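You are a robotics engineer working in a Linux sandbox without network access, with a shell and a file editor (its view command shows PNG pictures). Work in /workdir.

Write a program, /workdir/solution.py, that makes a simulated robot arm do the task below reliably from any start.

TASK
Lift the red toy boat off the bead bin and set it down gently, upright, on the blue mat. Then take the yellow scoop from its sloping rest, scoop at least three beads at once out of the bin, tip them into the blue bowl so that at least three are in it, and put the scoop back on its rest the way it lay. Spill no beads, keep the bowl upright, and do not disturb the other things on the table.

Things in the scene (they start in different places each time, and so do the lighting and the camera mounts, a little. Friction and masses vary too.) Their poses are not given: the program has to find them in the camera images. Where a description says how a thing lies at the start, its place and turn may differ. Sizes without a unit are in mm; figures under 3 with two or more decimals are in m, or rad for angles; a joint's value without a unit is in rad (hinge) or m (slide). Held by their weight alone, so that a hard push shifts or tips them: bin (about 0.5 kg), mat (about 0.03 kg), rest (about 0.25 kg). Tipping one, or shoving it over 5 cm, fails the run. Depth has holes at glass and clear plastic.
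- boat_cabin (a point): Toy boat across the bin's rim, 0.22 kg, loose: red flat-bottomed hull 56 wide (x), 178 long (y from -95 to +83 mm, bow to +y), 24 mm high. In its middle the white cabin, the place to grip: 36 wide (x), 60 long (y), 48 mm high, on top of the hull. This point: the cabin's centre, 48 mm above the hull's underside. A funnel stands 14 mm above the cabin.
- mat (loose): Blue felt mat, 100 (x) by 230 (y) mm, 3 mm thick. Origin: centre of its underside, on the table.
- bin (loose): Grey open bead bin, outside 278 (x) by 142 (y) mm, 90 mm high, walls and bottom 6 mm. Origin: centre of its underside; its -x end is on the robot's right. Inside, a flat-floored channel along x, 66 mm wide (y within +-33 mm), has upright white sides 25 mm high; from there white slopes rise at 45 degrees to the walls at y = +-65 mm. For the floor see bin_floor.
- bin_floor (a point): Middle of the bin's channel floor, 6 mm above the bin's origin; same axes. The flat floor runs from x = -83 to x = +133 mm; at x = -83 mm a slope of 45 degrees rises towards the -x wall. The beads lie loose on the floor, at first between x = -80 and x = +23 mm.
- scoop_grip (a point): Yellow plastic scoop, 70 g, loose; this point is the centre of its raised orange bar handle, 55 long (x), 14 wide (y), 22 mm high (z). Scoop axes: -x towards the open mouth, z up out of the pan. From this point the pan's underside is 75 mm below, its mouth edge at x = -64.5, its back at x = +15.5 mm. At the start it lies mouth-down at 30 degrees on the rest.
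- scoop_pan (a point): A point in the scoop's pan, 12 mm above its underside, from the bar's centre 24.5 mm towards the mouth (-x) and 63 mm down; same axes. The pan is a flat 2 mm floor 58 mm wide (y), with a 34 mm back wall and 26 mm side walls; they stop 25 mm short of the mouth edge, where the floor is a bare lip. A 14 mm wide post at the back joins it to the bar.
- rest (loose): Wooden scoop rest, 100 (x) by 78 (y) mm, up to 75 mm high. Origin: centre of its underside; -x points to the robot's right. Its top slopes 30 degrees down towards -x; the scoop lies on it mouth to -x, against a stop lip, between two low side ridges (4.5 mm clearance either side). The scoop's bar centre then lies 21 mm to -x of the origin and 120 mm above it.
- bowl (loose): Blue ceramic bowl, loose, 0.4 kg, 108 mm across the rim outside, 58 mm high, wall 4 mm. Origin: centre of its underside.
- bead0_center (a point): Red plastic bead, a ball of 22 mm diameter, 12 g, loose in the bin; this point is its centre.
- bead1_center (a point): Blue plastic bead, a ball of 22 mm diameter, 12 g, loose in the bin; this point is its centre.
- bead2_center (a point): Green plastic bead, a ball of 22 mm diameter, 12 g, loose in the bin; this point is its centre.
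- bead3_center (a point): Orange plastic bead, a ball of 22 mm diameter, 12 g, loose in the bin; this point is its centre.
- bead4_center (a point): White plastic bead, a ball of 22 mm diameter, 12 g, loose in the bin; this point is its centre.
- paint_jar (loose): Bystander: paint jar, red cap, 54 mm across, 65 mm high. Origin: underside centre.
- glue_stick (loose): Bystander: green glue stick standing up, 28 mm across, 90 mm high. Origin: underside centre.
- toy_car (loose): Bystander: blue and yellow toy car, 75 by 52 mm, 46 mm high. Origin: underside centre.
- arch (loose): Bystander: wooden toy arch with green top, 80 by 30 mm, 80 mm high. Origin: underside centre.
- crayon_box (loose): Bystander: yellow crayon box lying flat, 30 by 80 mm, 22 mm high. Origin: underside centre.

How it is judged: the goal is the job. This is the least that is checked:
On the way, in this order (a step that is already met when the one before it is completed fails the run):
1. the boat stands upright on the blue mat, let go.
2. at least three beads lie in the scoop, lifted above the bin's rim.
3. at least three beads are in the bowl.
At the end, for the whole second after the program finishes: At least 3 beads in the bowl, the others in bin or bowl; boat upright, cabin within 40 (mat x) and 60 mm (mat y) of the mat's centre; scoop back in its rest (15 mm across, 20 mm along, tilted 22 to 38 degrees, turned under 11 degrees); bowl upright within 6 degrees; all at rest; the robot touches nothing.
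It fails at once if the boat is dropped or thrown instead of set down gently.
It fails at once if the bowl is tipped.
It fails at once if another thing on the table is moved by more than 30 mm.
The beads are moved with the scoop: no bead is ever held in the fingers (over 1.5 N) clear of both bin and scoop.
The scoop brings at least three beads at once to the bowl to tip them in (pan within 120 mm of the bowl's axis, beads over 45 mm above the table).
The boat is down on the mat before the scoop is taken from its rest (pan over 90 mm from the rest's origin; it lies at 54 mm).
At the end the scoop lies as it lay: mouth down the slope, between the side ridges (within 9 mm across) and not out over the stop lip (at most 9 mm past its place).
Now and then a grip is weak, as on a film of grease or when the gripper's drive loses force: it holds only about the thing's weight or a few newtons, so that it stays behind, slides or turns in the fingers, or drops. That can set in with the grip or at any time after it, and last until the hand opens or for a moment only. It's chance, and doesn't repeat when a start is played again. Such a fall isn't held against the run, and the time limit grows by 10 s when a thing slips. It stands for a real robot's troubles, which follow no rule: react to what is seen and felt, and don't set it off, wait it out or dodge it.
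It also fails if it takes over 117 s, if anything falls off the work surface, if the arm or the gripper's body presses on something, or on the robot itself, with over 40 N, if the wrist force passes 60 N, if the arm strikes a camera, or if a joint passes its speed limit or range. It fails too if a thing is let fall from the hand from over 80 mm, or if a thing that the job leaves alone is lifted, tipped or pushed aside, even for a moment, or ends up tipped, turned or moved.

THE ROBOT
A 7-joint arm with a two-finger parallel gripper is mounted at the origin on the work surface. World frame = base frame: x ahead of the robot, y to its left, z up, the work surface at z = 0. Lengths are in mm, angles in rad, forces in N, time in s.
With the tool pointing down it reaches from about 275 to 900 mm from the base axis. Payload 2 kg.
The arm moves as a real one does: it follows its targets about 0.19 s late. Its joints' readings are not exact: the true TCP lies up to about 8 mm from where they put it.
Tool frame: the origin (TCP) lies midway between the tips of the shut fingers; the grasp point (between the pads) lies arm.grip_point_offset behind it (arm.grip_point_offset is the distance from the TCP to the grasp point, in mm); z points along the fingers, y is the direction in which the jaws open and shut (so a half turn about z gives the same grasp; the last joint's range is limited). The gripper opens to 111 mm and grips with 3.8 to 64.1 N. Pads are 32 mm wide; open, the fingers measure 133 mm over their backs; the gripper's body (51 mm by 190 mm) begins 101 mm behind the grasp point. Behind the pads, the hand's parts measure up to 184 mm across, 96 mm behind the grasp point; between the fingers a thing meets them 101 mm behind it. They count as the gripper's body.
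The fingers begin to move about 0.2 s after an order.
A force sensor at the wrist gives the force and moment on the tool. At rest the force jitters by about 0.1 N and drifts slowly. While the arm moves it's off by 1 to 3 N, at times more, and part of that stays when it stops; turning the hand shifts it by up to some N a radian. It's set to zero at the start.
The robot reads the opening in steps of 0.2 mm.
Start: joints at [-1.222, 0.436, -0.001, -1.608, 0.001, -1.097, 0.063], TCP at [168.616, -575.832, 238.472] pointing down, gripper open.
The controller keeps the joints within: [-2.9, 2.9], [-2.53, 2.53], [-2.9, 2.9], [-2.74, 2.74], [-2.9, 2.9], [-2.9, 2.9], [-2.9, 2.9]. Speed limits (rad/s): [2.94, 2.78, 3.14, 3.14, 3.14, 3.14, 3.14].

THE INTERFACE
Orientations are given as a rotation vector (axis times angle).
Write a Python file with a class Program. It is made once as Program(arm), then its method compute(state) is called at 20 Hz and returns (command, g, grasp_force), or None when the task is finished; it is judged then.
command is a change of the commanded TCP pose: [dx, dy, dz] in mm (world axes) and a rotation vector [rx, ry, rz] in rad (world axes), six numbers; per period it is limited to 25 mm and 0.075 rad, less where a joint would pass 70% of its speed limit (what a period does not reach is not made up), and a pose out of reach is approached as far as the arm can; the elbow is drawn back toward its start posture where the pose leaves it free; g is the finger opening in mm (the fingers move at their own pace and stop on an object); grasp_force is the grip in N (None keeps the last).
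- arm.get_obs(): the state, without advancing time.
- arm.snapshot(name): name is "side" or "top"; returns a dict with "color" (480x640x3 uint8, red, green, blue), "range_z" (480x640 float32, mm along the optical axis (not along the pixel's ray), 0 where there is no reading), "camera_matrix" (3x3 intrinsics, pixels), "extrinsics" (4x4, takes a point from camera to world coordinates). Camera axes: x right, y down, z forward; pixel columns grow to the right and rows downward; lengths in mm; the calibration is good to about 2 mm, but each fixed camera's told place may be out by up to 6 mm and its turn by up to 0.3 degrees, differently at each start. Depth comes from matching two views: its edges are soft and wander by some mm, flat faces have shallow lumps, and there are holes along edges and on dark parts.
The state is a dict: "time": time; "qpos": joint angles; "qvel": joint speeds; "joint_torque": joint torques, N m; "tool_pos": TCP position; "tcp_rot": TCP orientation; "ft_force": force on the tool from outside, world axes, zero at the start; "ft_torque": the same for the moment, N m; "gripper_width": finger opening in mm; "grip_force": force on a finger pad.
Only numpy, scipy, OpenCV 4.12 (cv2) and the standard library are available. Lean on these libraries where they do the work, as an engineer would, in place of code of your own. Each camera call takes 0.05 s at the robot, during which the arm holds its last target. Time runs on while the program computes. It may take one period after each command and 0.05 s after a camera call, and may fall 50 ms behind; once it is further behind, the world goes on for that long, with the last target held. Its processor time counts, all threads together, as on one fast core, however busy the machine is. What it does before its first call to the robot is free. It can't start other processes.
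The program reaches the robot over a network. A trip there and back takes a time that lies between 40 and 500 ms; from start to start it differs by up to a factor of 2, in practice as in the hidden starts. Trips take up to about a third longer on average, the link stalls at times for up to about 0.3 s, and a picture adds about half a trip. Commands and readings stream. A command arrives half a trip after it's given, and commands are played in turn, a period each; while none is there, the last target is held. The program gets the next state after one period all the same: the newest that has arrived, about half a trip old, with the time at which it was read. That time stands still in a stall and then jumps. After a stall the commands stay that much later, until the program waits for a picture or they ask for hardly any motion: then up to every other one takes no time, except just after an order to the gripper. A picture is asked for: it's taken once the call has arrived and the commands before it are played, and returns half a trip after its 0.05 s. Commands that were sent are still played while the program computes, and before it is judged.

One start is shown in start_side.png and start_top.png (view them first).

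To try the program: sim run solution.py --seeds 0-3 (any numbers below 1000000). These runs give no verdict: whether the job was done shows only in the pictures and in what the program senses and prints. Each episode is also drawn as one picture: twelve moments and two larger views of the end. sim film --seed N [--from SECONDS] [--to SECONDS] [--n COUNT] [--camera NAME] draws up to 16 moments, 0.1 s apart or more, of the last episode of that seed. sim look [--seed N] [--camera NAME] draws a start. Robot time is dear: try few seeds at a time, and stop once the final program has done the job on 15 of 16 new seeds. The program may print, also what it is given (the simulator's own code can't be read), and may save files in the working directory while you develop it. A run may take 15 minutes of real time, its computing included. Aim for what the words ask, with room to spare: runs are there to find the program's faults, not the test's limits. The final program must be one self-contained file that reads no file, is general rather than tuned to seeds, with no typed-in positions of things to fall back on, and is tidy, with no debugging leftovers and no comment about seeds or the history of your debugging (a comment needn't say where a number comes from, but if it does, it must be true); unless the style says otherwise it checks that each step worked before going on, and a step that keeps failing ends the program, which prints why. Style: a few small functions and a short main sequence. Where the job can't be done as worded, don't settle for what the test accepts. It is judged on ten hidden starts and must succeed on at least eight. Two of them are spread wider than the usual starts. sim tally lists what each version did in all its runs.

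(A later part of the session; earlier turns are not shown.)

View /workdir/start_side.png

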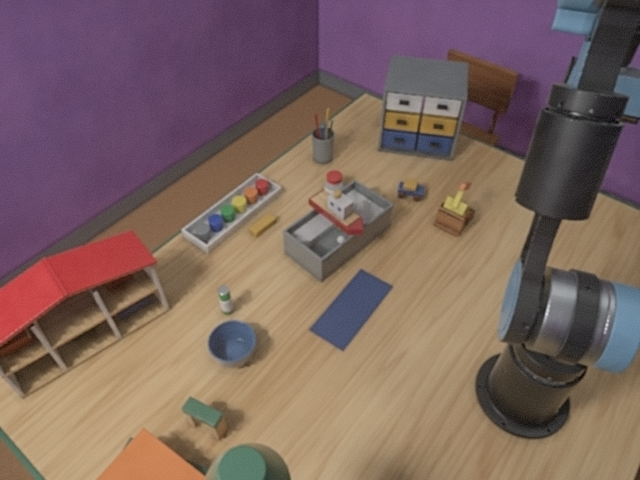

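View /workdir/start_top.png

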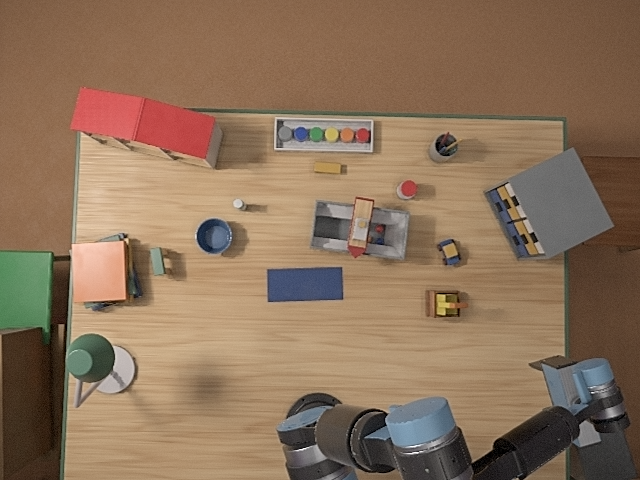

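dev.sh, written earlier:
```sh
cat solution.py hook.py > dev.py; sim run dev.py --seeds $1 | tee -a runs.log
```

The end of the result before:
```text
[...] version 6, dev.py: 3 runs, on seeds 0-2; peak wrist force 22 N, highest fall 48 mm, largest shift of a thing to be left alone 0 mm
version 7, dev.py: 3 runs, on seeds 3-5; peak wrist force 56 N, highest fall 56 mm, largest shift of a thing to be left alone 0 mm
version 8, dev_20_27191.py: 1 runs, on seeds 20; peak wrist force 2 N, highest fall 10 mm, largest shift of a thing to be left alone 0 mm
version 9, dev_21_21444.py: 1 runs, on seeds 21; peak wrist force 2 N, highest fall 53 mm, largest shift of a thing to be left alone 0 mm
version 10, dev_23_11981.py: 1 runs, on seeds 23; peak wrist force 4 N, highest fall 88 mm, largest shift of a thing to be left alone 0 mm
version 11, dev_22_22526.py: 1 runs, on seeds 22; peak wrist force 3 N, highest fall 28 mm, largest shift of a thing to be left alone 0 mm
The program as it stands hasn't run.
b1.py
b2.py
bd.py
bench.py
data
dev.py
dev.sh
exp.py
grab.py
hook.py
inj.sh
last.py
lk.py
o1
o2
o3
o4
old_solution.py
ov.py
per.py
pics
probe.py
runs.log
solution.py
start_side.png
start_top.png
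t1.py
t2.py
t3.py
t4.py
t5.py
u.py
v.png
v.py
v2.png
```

```bash
cd /workdir && sed -n 298,560p solution.py
```

```bash
cd /workdir && bash dev.sh 0-1
```

```text

def find_bowl(views):
    blobs = [b for v in views for b in v.blobs(v.like(GLAZE) & (v.z > 15) & (v.z < 75), 3, opening=3)]
    return BOWL.find(views, [pose(*cv2.minEnclosingCircle(b[:, :2].copy())[0]) for b in blobs], x=35, y=35)


def find_rest(views):
    top = views[0]
    blobs = top.blobs(top.like(YELLOW) & (top.z > 35) & (top.z < 115), 3, gap=7)
    return REST.find(views, [pose(*np.median(b[:, :2], axis=0), 0, 90) for b in blobs], x=30, y=20, yaw=25)


def find_boat_on_bin(views):
    top = views[0]
    blobs = top.blobs((top.z > 103) & (top.z < 180), 2, opening=5)
    guesses = [outline(b, 138, 0) @ pose(yaw=90 * s) @ pose(y=6) for b in blobs for s in SIDES]
    return BOAT.find(views, guesses, x=12, y=15, yaw=8)


def find_bin(views, last_seen):
    top = views[0]
    blobs = top.blobs(top.like(GREY) & (top.z > 25) & (top.z < 105), 1, opening=3)
    return BIN.find(views, [at_height(last_seen, 0), *[outline(b, 0, 90) for b in blobs]], x=30, y=20, z=3, yaw=10)


def bead_masks(view):
    red, blue = np.moveaxis(view.tint, 2, 0)
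    glow = view.light - cv2.GaussianBlur(view.light, (0, 0), 4)
    return {"red": (red > .27) & (blue > -.05),
            "orange": (red > .06) & (red < .3) & (abs(blue) < .14) & (glow > .05),
            "green": (red < -.19) & (blue < .1),
            "blue": (blue > .4) & (red + blue > .2),
            "white": view.like(GREY) & (glow > .17)}


def find_beads(views, spots, T, *blockers):
    """Colour and place of the beads that show at the spots, which are given in frame T."""
    found = {}
    for view in views:
        points = spots[view.sees(spots, T, *blockers)]
        for name, mask in bead_masks(view).items() if len(points) else ():
            size, share = (5, .57) if name == "white" else (3, .7)  # a glint is white too, but small
            hits = view.read(cv2.blur(np.float32(mask), (size, size)), points, T[None])[0] > share
            if hits.any():
                found.setdefault(name, np.median(points[hits], axis=0))
    return found


class Scene:
    """Where things are, and how much room there is above them."""

    def __init__(self, views):
        self.first_views, top = views, views[0]
        self.mat, self.bowl, self.boat = find_mat(top), find_bowl(views), find_boat_on_bin(views)
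        self.scoop = self.home = find_rest(views) @ ON_REST
        self.bin, self.in_bin, self.in_bowl = pose(*self.boat[:2, 3], 0, 90), {}, {}
        heights = cv2.medianBlur(np.nan_to_num(top.z), 5)
        points = top.xyz[(abs(top.z - heights) < 15) & (heights > 15) & (heights < 430)]
        self.obstacles = points[BOAT.distance(apply(inv(self.boat), points)) > 25]
        self.obstacle_tree = KDTree(self.obstacles[:, :2])

    def headroom(self, points, margin):
        """The least height of the points above whatever stands within the margin of them."""
        below = self.obstacle_tree.query_ball_point(points[:, :2], margin)
        return min(z - (np.sort(self.obstacles[i, 2])[-5] if len(i) > 5 else 0) for z, i in zip(points[:, 2], below))

    def hand_fits(self, hand, width):
        fingers = apply(hand, grid((-16, 16), [s * (width / 2 + 27) for s in SIDES], range(-12, 90, 6)))
        return (tilt(hand) < 58 and abs(coords(hand)[3] - bearing(hand)) < 155 and fingers[:, 2].min() > 4
                and BIN.distance(apply(inv(self.bin), fingers)).min() > 2
                and self.headroom(apply(hand, HAND_BODY), 15) > 5)

    def fresh_points(self, views, colour):
        """Points of a colour that are neither table nor bin and were not there at the start."""
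        clouds = []
        for now, first in zip(views, self.first_views):
            stale = cv2.dilate(np.uint8(first.like(colour)), np.ones((3, 3))) & ~(abs(now.z - first.z) > 15)
            clouds.append(now.xyz[now.like(colour) & now.in_reach & (now.z > 10) & (now.z < 190) & (stale == 0)])
        points = np.vstack(clouds)
        return points[BIN.distance(apply(inv(self.bin), points)) > 7]

    def search(self, model, views):
        """Rough poses of a thing that has fallen, any way up."""
        clouds = {colour: self.fresh_points(views, colour) for colour in model.faces}
        main = next(iter(clouds.values()))
        if len(main) < 50:
            return []
        centre = np.median(main, axis=0)
        clouds = {colour: p[norm(p - centre, axis=1) < 120] for colour, p in clouds.items()}
        clouds = {colour: p[::len(p) // 50 + 1] for colour, p in clouds.items() if len(p) > 20}

        def cost(v):
            T = pose(*v)
            misses = [model.distance((p - T[:, None, :3, 3]) @ T[:, :3, :3], colour) for colour, p in clouds.items()]
            return sum(np.minimum(abs(miss), 15).mean(1) * weight for miss, weight in zip(misses, (1, .5, .5)))
        bounds = [*zip(centre - 80, centre + 80), (-180, 180), (-180, 180), (-90, 90)]
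        return [pose(*minimise(cost, bounds, 60, rng=n).x) for n in range(3)] if clouds else []

    def locate(self, model, views, expected):
        spans = dict(x=15, y=15, z=12, yaw=12, pitch=15, roll=12)
        found, score = model.fit(views, expected, **spans)
        return found if score > .74 else model.find(views, [found, *self.search(model, views)], **spans)

    def update_beads(self, views):
        self.bin = find_bin(views, self.bin)
        self.in_bin = find_beads(views[:1], IN_BIN, self.bin, (BIN, self.bin))
        self.in_bowl = find_beads(views[:1], IN_BOWL, self.bowl)

    def boat_on_mat(self, views):
        self.boat = self.locate(BOAT, views, self.boat)
        along, across, height = coords(inv(self.mat) @ self.boat)[:3]
        return abs(along) < 25 and abs(across) < 20 and abs(height - 48) < 12 and tilt(self.boat) < 12

    def scoop_at_home(self):
        along, across, height, *turns = coords(inv(self.home) @ self.scoop)
        return -7 < along < 12 and abs(across) < 6.5 and abs(height) < 7 and max(np.abs(turns)) < 8

    def beads_served(self, views):
        self.scoop = self.locate(SCOOP, views, self.home)
        return len(self.in_bowl) >= 3 and self.scoop_at_home()


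# ---------------------------------------------------------------- the robot

class Robot:
    """Moves the hand, or the thing it holds, in the cameras' frame. Methods that take time yield commands."""

    def __init__(self, arm):
        self.arm, self.state, self.camera_fixes = arm, arm.get_obs(), None
        self.tcp = pose(z=-arm.grip_point_offset, roll=180)
        self.goal = self.measured()  # the hand's commanded pose, as the joints have it
        self.error = np.zeros(3)  # from there to where the cameras see the hand
        self.held, self.holding = np.eye(4), False  # from the hand to the frame that is steered
        self.opening, self.force = self.state["gripper_width"], None

    def measured(self):
        T = pose(*self.state["tool_pos"])
        T[:3, :3] = Rotation.from_rotvec(self.state["tcp_rot"]).as_matrix()
        return T @ inv(self.tcp)

    def hand(self):
        return pose(*self.error) @ self.goal

    def where(self):
        return self.hand() @ self.held

    def command(self, target):
        if self.holding and self.state["gripper_width"] < 6:
            self.holding = False
            raise Failed("it slipped out of the fingers")
        old, self.goal = self.goal @ self.tcp, pose(*-self.error) @ target @ inv(self.held)
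        new = self.goal @ self.tcp
        turn = Rotation.from_matrix(new[:3, :3] @ old[:3, :3].T).as_rotvec()
        return np.r_[new[:3, 3] - old[:3, 3], turn], self.opening, self.force

    def wait(self, seconds):
        """Hold still; returns the mean force."""
        forces = []
        for _ in range(round(seconds / PERIOD)):
            yield self.command(self.where())
            forces.append(self.state["ft_force"])
        return np.mean(forces, axis=0)

    def move(self, *targets, speed=350, turn=70, ramp=.4):
        """Go through the targets with blended corners. The hand's yaw never wraps, which keeps the wrist in range."""
        twist = pose(0, 0, 0, *coords(self.held)[3:])
        points = np.array([coords(T @ inv(twist)) for T in (self.where(), *targets)])
        legs = [np.linspace(a, b, int(max(norm((b - a)[:3]) / speed, norm((b - a)[3:]) / turn) / PERIOD) + 2)[1:]
                for a, b in zip(points, points[1:])]
        n = round(ramp / PERIOD / 2)
        path = uniform_filter1d(np.vstack([points[[0] * n], *legs, points[[-1] * n]]), 2 * n + 1, 0, mode="nearest")
        for target in pose(*path.T):
            yield self.command(target @ twist)

    def settle(self):
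        """Wait for the arm to arrive, making up any motion the controller left out; returns the force there."""
        target = self.where()
        for _ in range(2):
            for _ in range(60):
                yield from self.wait(PERIOD)
                miss = coords(inv(self.goal) @ self.measured())
                if norm(miss[:3]) < 2.5 and norm(miss[3:]) < .7:
                    return (yield from self.wait(.2))
            self.goal = self.measured()
            yield from self.move(target, speed=100, turn=30)
        raise Failed("the arm cannot reach the pose")

    def touch(self, direction, reach, speed):
        """Creep until something resists; returns the pose at which it did, or None."""
        free = yield from self.settle()
        start, origin = self.where(), self.state["tool_pos"]
        if -free @ direction > 3.5:
            return start
        for time in np.arange(0, reach / speed + .7, PERIOD):
            yield self.command(pose(*direction * min(time * speed, reach)) @ start)
            if (free - self.state["ft_force"]) @ direction > 1.5:
                return pose(*direction * ((self.state["tool_pos"] - origin) @ direction)) @ start
        return None

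    def fingers(self, opening):
        """Order an opening and wait until the fingers have moved and stopped."""
        self.opening, start = opening, self.state["gripper_width"]
        for _ in range(20):
            before = self.state
            yield from self.wait(.1)
            width = self.state["gripper_width"]
            stopped = abs(width - before["gripper_width"]) < .5 and self.state["time"] > before["time"]
            if stopped and abs(width - start) > 3:
                return

    def release(self):
        self.held, self.holding = np.eye(4), False
        yield from self.fingers(max(self.state["gripper_width"] + 32, 50))
        yield from self.move(self.where() @ pose(z=50), speed=200)

    def pictures(self):
        shots = [self.arm.snapshot(name) for name in ("top", "side")]
        self.camera_fixes = self.camera_fixes or calibrate(shots)
        return list(map(View, shots, self.camera_fixes))

    def look(self):
        """Take pictures and measure in them where the hand really is."""
        yield from self.settle()
        views, model = self.pictures(), hand_model(self.state["gripper_width"])
        hand, _ = model.fit(views, self.hand(), x=14, y=14, z=14)
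        self.error = (hand - self.goal)[:3, 3]
        for view in views:
            view.blockers.append((model, hand))
        return views

    def slipped(self, views, model, steered=np.eye(4), **spans):
        """Whether the held thing clearly lies otherwise in the fingers than believed; if so, adopt what is seen."""
        believed = self.where() @ inv(steered)
        seen, score = model.fit(views, believed, **spans)
        if score < model.scorer(views, believed)(believed[None])[0] + .08:
            return False
        print(f"The {model.name} has moved in the fingers.")
        self.held = inv(self.hand()) @ seen @ steered
        return True


# ---------------------------------------------------------------- the job

def pick(robot, scene, thing, grips, goals, force):
    """Take the first grip that suits both where the thing lies and one of the goals; returns that goal."""
    choice = next(((grip, width, goal) for (grip, width), goal in product(grips, goals)
                   if all(scene.hand_fits(T @ grip, width) for T in (thing, goal))), None)
    require(choice, "there is no safe grip on it as it lies")
    grip, width, goal = choice
    robot.opening, robot.force = width + 34, force
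    over = thing @ grip @ pose(z=60)
    yield from robot.move(at_height(over, max(over[2, 3], 215)), over)
    yield from robot.look()
    yield from robot.move(thing @ grip, speed=120)
    yield from robot.wait(.25)
    yield from robot.fingers(0)
    require(abs(robot.state["gripper_width"] - width) < 4, "the fingers missed their hold")
    robot.held, robot.holding = inv(grip), True
    return goal


def set_down(robot, place, normal, gap, speed):
    yield from robot.move(pose(*normal * gap) @ place, speed=60)
```

```text
seed 0: stopped at 65.89 s: the program stopped with an error, or used up its computing time (65.89 s, 1.77 s of it while the program computed)
  peaks (forces smoothed over 0.04 s; joint_speed as a share of its limit): {'wrist_N': 13.22, 'joint_speed': 0.41}
  printed:
    Traceback (most recent call last):
      File "/workdir/dev.py", line 791, in compute
        self.rec['fixes'] = b.fixes; self.rec['saved'] = 1
                            ^^^^^^^
    AttributeError: 'Robot' object has no attribute 'fixes'
    rec 25399
    0.0 found bowl [ 449.91 -292.15    0.      0.      0.      0.  ]
    0.0 found boat [631.71   1.07 138.    86.27   0.     0.  ]
    0.0 found rest with the scoop [586.72 390.22   0.    83.9    0.     0.  ]
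    4.6 hand [7.2  4.36 1.32] 0.54
    8.2 hand [6.93 4.19 1.01] 0.52
    8.2 boat [ 0.19 -0.82 -0.07  0.    0.    0.03] 0.84 0.0
    11.9 hand [6.27 6.7  2.32] 0.56
    11.9 boat [-1.26  4.72  5.12  0.    0.    0.06] 0.82 0.03
    15.1 touch after 4.82 of 15.0
    18.4 found bin [632.63 -17.12   0.68  81.74   0.     0.  ]
       beads {'red': -66, 'orange': -30, 'green': -30, 'blue': -64, 'white': 8}
       beads {}
    18.4 boat [-0.15  2.65  2.65  0.66 -0.8   1.43] 0.85 0.02
    The boat is on the mat.
    21.6 hand [6.59 7.26 1.17] 0.59
    26.9 hand [8.23 4.62 0.95] 0.62
    26.9 scoop [-3.49  0.    1.04  0.   -3.31 -0.  ] 0.83 0.01
    32.7 touch after 5.44 of 12.0
    39.0 touch after 4.87 of 12.0
    45.3 hand [ 6.32  4.12 -0.77] 0.62
    45.3 scoop [ 0.76 -0.    3.76  0.    1.23  0.  ] 0.74 0.01
       beads {'green': -4, 'white': 2, 'blue': -13}
    Beads in the scoop: 3.
    45.3 pour [ 449.91 -292.15    0.     90.      0.      0.  ]
    48.4 hand [8.35 4.31 2.63] 0.59
    48.4 scoop [-8.18  0.   -4.64 -0.   -5.21 -0.  ] 0.75 0.02
    57.1 hand [6.24 7.16 1.08] 0.59
    57.1 scoop [-1.93  0.   -0.77  0.   -2.83 -0.  ] 0.78 0.02
    61.2 touch after 4.68 of 11.0
    65.0 found bin [631.17 -22.94   0.68  81.53   0.     0.  ]
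       beads {'red': 18, 'orange': 23}
       beads {'green': 16, 'blue': -12, 'white': -26}
    65.0 scoop [-1.47  0.21  0.4   1.63 -2.29 -0.28] 0.85 0.0
    Done: the scoop is on its rest; beads seen: 3 in the bowl, 2 in the bin.
seed 1: stopped at 63.53 s: the program stopped with an error, or used up its computing time (63.53 s, 1.62 s of it while the program computed)
  peaks (forces smoothed over 0.04 s; joint_speed as a share of its limit): {'wrist_N': 19.81, 'joint_speed': 0.44}
  printed:
    Traceback (most recent call last):
      File "/workdir/dev.py", line 791, in compute
        self.rec['fixes'] = b.fixes; self.rec['saved'] = 1
                            ^^^^^^^
    AttributeError: 'Robot' object has no attribute 'fixes'
    rec 25400
    0.0 found bowl [455.1  365.81   0.     0.     0.     0.  ]
    0.0 found boat [615.9   50.05 138.    94.69   0.     0.  ]
    0.0 found rest with the scoop [ 459.89 -257.05    0.     90.83    0.      0.  ]
    4.7 hand [-2.64  6.48 -1.64] 0.56
    8.3 hand [-2.5   6.37 -1.81] 0.57
    8.3 boat [-1.3  -1.31 -1.24 -0.    0.    0.36] 0.81 0.0
    11.9 hand [-1.16  6.04 -2.93] 0.58
    11.9 boat [ 2.36  2.02  0.66  0.    0.   -0.28] 0.87 0.03
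    15.4 touch after 7.22 of 15.0
    18.8 found bin [611.63  62.07  -0.76  97.66   0.     0.  ]
       beads {'red': -62, 'orange': -28, 'green': -34, 'blue': -67, 'white': 4}
       beads {}
    18.8 boat [ 3.24  1.39 -2.43  0.67 -0.97  2.27] 0.86 0.05
    The boat is on the mat.
    21.8 hand [-0.5   3.64 -2.02] 0.61
    27.6 hand [-1.24  6.78  0.41] 0.6
    27.6 scoop [-11.42  -0.    -4.21   0.    -1.04  -0.  ] 0.79 0.07
    31.4 touch after 0.92 of 12.0
    35.4 touch after 1.76 of 12.0
    41.8 hand [-1.53  6.88 -0.84] 0.6
    41.8 scoop [-4.52 -0.    6.81 -0.   17.56 -0.  ] 0.76 0.1
    The scoop has moved in the fingers.
       beads {'orange': -8, 'green': 2, 'white': 2}
    Beads in the scoop: 3.
    41.8 pour [455.1  365.81   0.   109.4    0.     0.  ]
    45.6 hand [-6.25  7.54 -2.06] 0.58
    45.6 scoop [ -1.96   0.   -10.27  -0.   -16.9    0.  ] 0.75 0.05
    54.2 hand [-0.73  5.98  0.09] 0.66
    54.2 scoop [  0.92   0.   -10.88  -0.   -14.77  -0.  ] 0.81 0.19
    The scoop has moved in the fingers.
    59.1 touch after 8.11 of 11.0
    62.8 found bin [611.93  55.38  -0.31  97.73   0.     0.  ]
       beads {'red': -24, 'blue': -38}
       beads {'orange': 2, 'green': 6, 'white': -12}
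    62.8 scoop [-2.67 -0.09 -0.98  1.61 -1.98 -0.09] 0.85 -0.0
    Done: the scoop is on its rest; beads seen: 3 in the bowl, 2 in the bin.
seed 0 drawn, picture: /workdir/pics/film_32_0.png
seed 1 drawn, picture: /workdir/pics/film_32_1.png
2 run
```

```bash
cd /workdir && sed -i 's/b.fixes/b.camera_fixes/' hook.py && sim film --seed 0 --from 38 --to 46 --n 16 --camera top; sim film --seed 1 --from 30 --to 42 --n 16 --camera side; sim film -h
```

```text
picture: /workdir/pics/part_2_0.png
picture: /workdir/pics/part_3_1.png
usage: sim film [-h] [--seed SEED] [--from START] [--to STOP] [--n N]
                [--camera CAMERA]

options:
  -h, --help       show this help message and exit
  --seed SEED
  --from START
  --to STOP
  --n N
  --camera CAMERA
```

View /workdir/pics/part_2_0.png

View /workdir/pics/part_3_1.png

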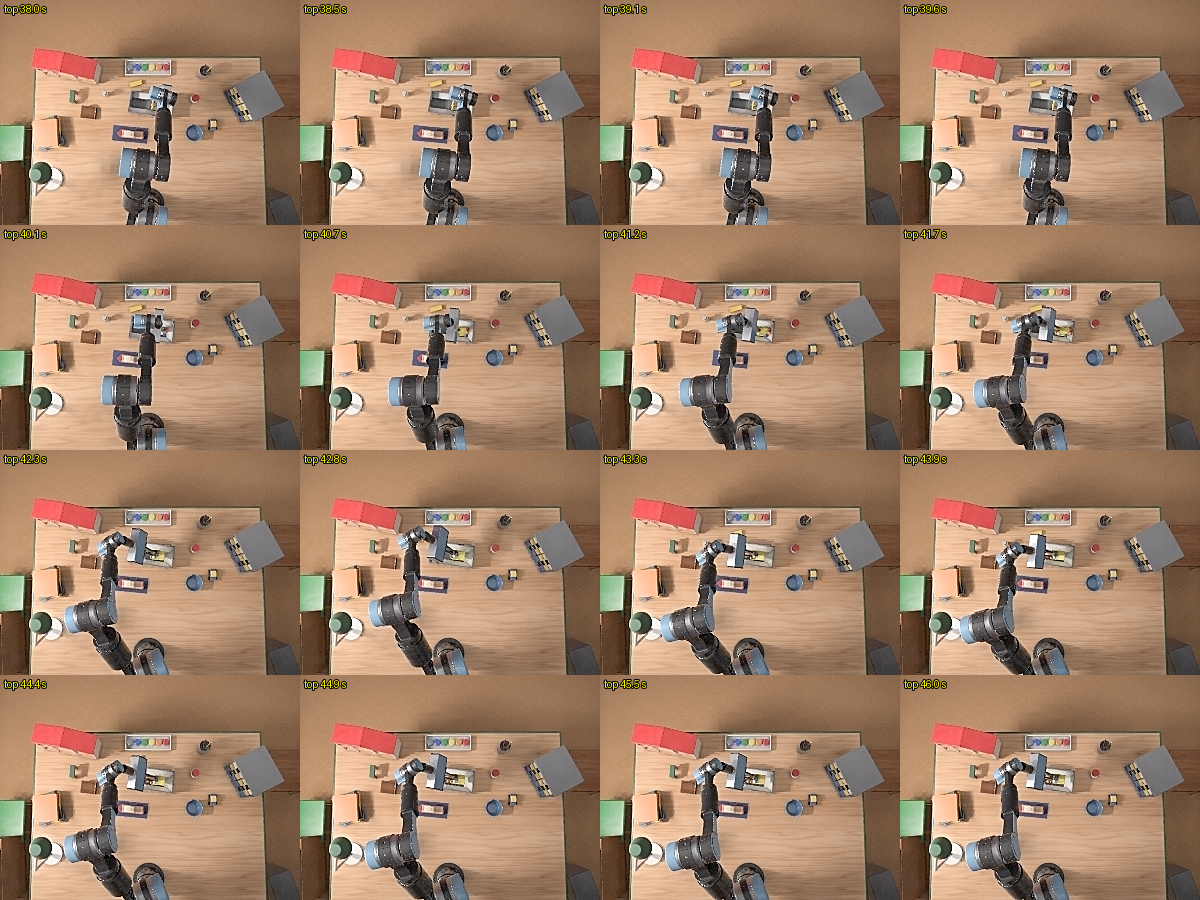

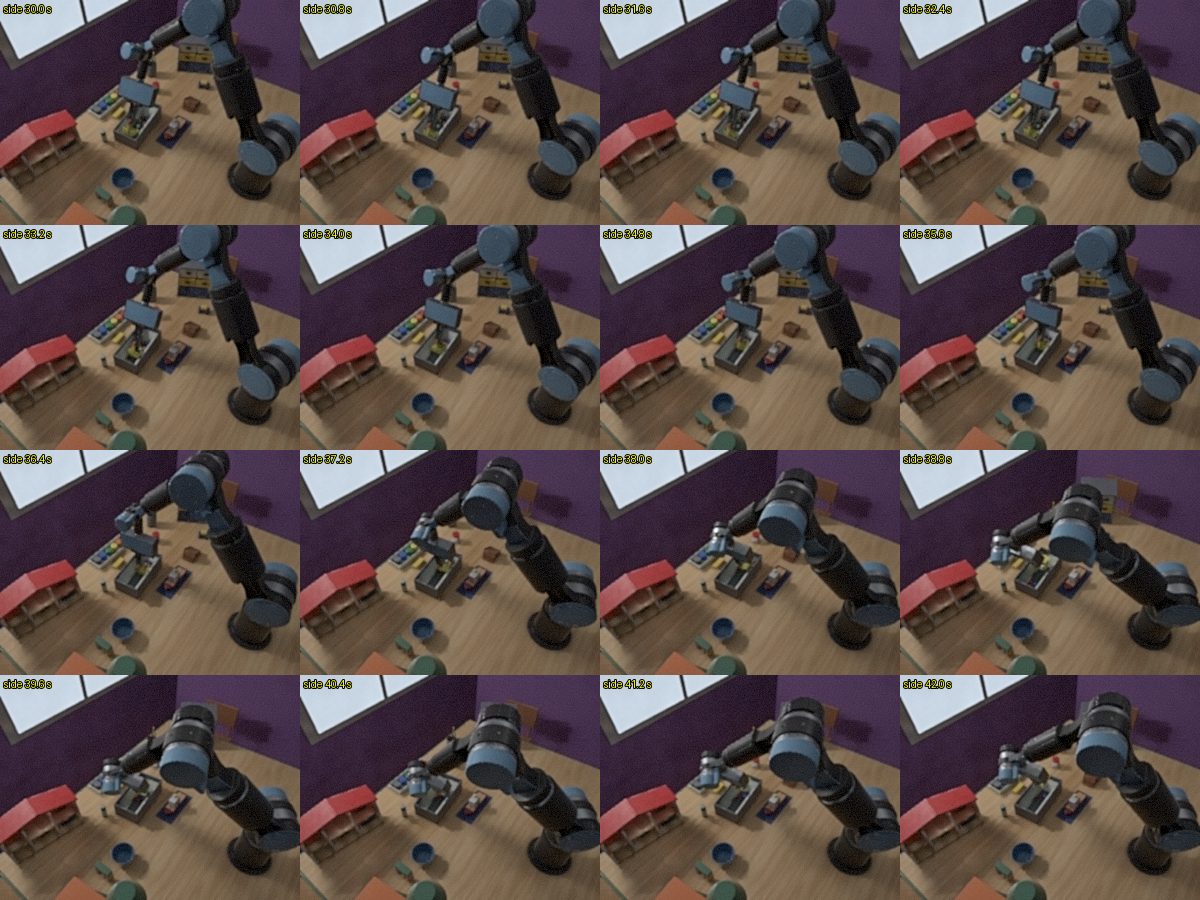

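```bash
cd /workdir && grep -n "def sweep\|def fill\|def scoop" -A32 old_solution.py | sed -n 1,90p; grep -n "seed 0" -A45 runs.log | grep -n "beads\|touch" | head -30
```

```text
481:def scoop_slipped(robot, views):
482-    return robot.slipped(views, SCOOP, LIP, x=10, z=10, pitch=45)
483-
484-
485-def present_scoop(robot, target, **pace):
486-    for _ in range(2):
487-        yield from robot.move(target, **pace)
488-        views = yield from robot.look()
489-        if not scoop_slipped(robot, views):
490-            return views
491-    return None
492-
493-
494-def take_scoop(robot, scene):
495-    body = box((-25, 25), range(-95, 96, 19), (110, 160, 207))
496-    grips = [pose(x=-2, z=-1, pitch=lean) @ pose(yaw=180) for lean in (0, 15, 30)]
497-    grip = max(grips, key=lambda g: min(scene.headroom(apply(scene.scoop @ g, body), 20), 15))
498-    yield from robot.pick(scene.scoop, grip, 14, 45)
499-    robot.held = robot.held @ LIP
500-    yield from robot.move(at_height(robot.where(), 112), speed=150)
501-
502-
503-def landing(beads):
504-    free = [x for x in range(50, -30, -2) if all(not -46 < x - bead[0] < 17 for bead in beads)]
505-    require(free and sum(bead[0] < free[0] for bead in beads) >= 3, "fewer than three beads lie where the scoop can get behind them")
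506-    return free[0]
507-
508-
509:def fill_scoop(robot, scene):
510-    floor = scene.bin @ pose(z=6)
511-
512-    def lip(x, z, pitch):
513-        return floor @ pose(x, 0, z, pitch=pitch)
514-    start = landing(scene.in_bin.values())
515-    require((yield from present_scoop(robot, lip(start, 106, -30))), "the scoop keeps turning in the fingers")
516-    yield from robot.move(lip(start, 95, -30), lip(start, 35, -30), speed=120)
517-    yield from robot.move(lip(start, 5, -30), speed=50)
518-    contact = yield from robot.touch(-UP, 12, 3.5)
519-    require(contact is not None, "the scoop did not meet the bin's floor")
520-    LOG("floor", inv(floor) @ contact)
521-    floor = raised(floor, coords(inv(floor) @ contact)[2])
522-    yield from robot.move(lip(start, 2.5, -30), speed=20, ramp=.1)
523-    yield from robot.move(lip(min(start - 15, 0), 2.5, -30), lip(-55, 2.5, -16), lip(-78, 1.7, -12), speed=55, turn=22)
524-    contact = yield from robot.touch(-floor[:3, 0], 13, 4)
525-    LOG("slope", inv(floor) @ contact if contact is not None else "none")
526-    foot = coords(inv(floor) @ robot.where())[0] + 1
527-    yield from robot.move(lip(foot - 6, 7.7, 0), lip(foot - 36, 37.7, 18), speed=35, turn=25, ramp=.2)
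528-    clear = lip(-85, 78, 28)
529-    yield from robot.move(clear, clear @ pose(roll=10), clear @ pose(roll=-10), clear, speed=100, turn=22, ramp=.3)
530-    views = yield from present_scoop(robot, lip(-85, 142, 28), speed=120)
531-    require(views, "the scoop keeps turning in the fingers")
532-    beads = find_beads(views, SCOOP, robot.where() @ inv(LIP), lattice((-54, 9), (-22, 23), (-62, -54)))
533-    LOG("pan", str(list(beads)))
534-
535-
536-def pour(robot, scene):
537-    x, y = scene.bowl[:2, 3]
538-    heel, body = box((55, 70, 85), (-29, 0, 29), 0), box((-25, 25), (-95, 0, 95), (110, 207, 300))
539-
540-    def room(over):
541-        hands = [over @ pose(0, 0, z, pitch=pitch) @ inv(robot.held) for z, pitch in ((85, 22), (50, -35))]
19:19-        robot.log("touch", (yield from robot.touch([0, 0, -1], 14, 4)), robot.where())
61:74-    15.5 touch 1.0 [443.54 122.09  53.2   -5.75   0.     0.  ]
68:81-    34.4 touch 1.0 [ 35.    -0.     3.55   0.   -28.    -0.  ]
75:88-    58.8 touch 1.0 [-0.    0.    0.55  0.    0.    0.  ]
88:101-    18.6 touch 1.0 [435.02 -34.51  43.2    0.22   0.     0.  ]
95:108-    37.9 touch 1.0 [ 35.   -0.    0.4  -0.  -28.    0. ]
114:161-    15.8 touch 1.0 [ 0.   -0.    4.73 -0.    0.    0.  ]
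162:340-    15.1 touch after 4.82 of 15.0
164:342-       beads {'red': -66, 'orange': -30, 'green': -30, 'blue': -64, 'white': 8}
165:343-       beads {}
171:349-    32.7 touch after 5.44 of 12.0
172:350-    39.0 touch after 4.87 of 12.0
175:353-       beads {'green': -4, 'white': 2, 'blue': -13}
182:360-    61.2 touch after 4.68 of 11.0
184:362-       beads {'red': 18, 'orange': 23}
185:363-       beads {'green': 16, 'blue': -12, 'white': -26}
187:365-    Done: the scoop is on its rest; beads seen: 3 in the bowl, 2 in the bin.
```

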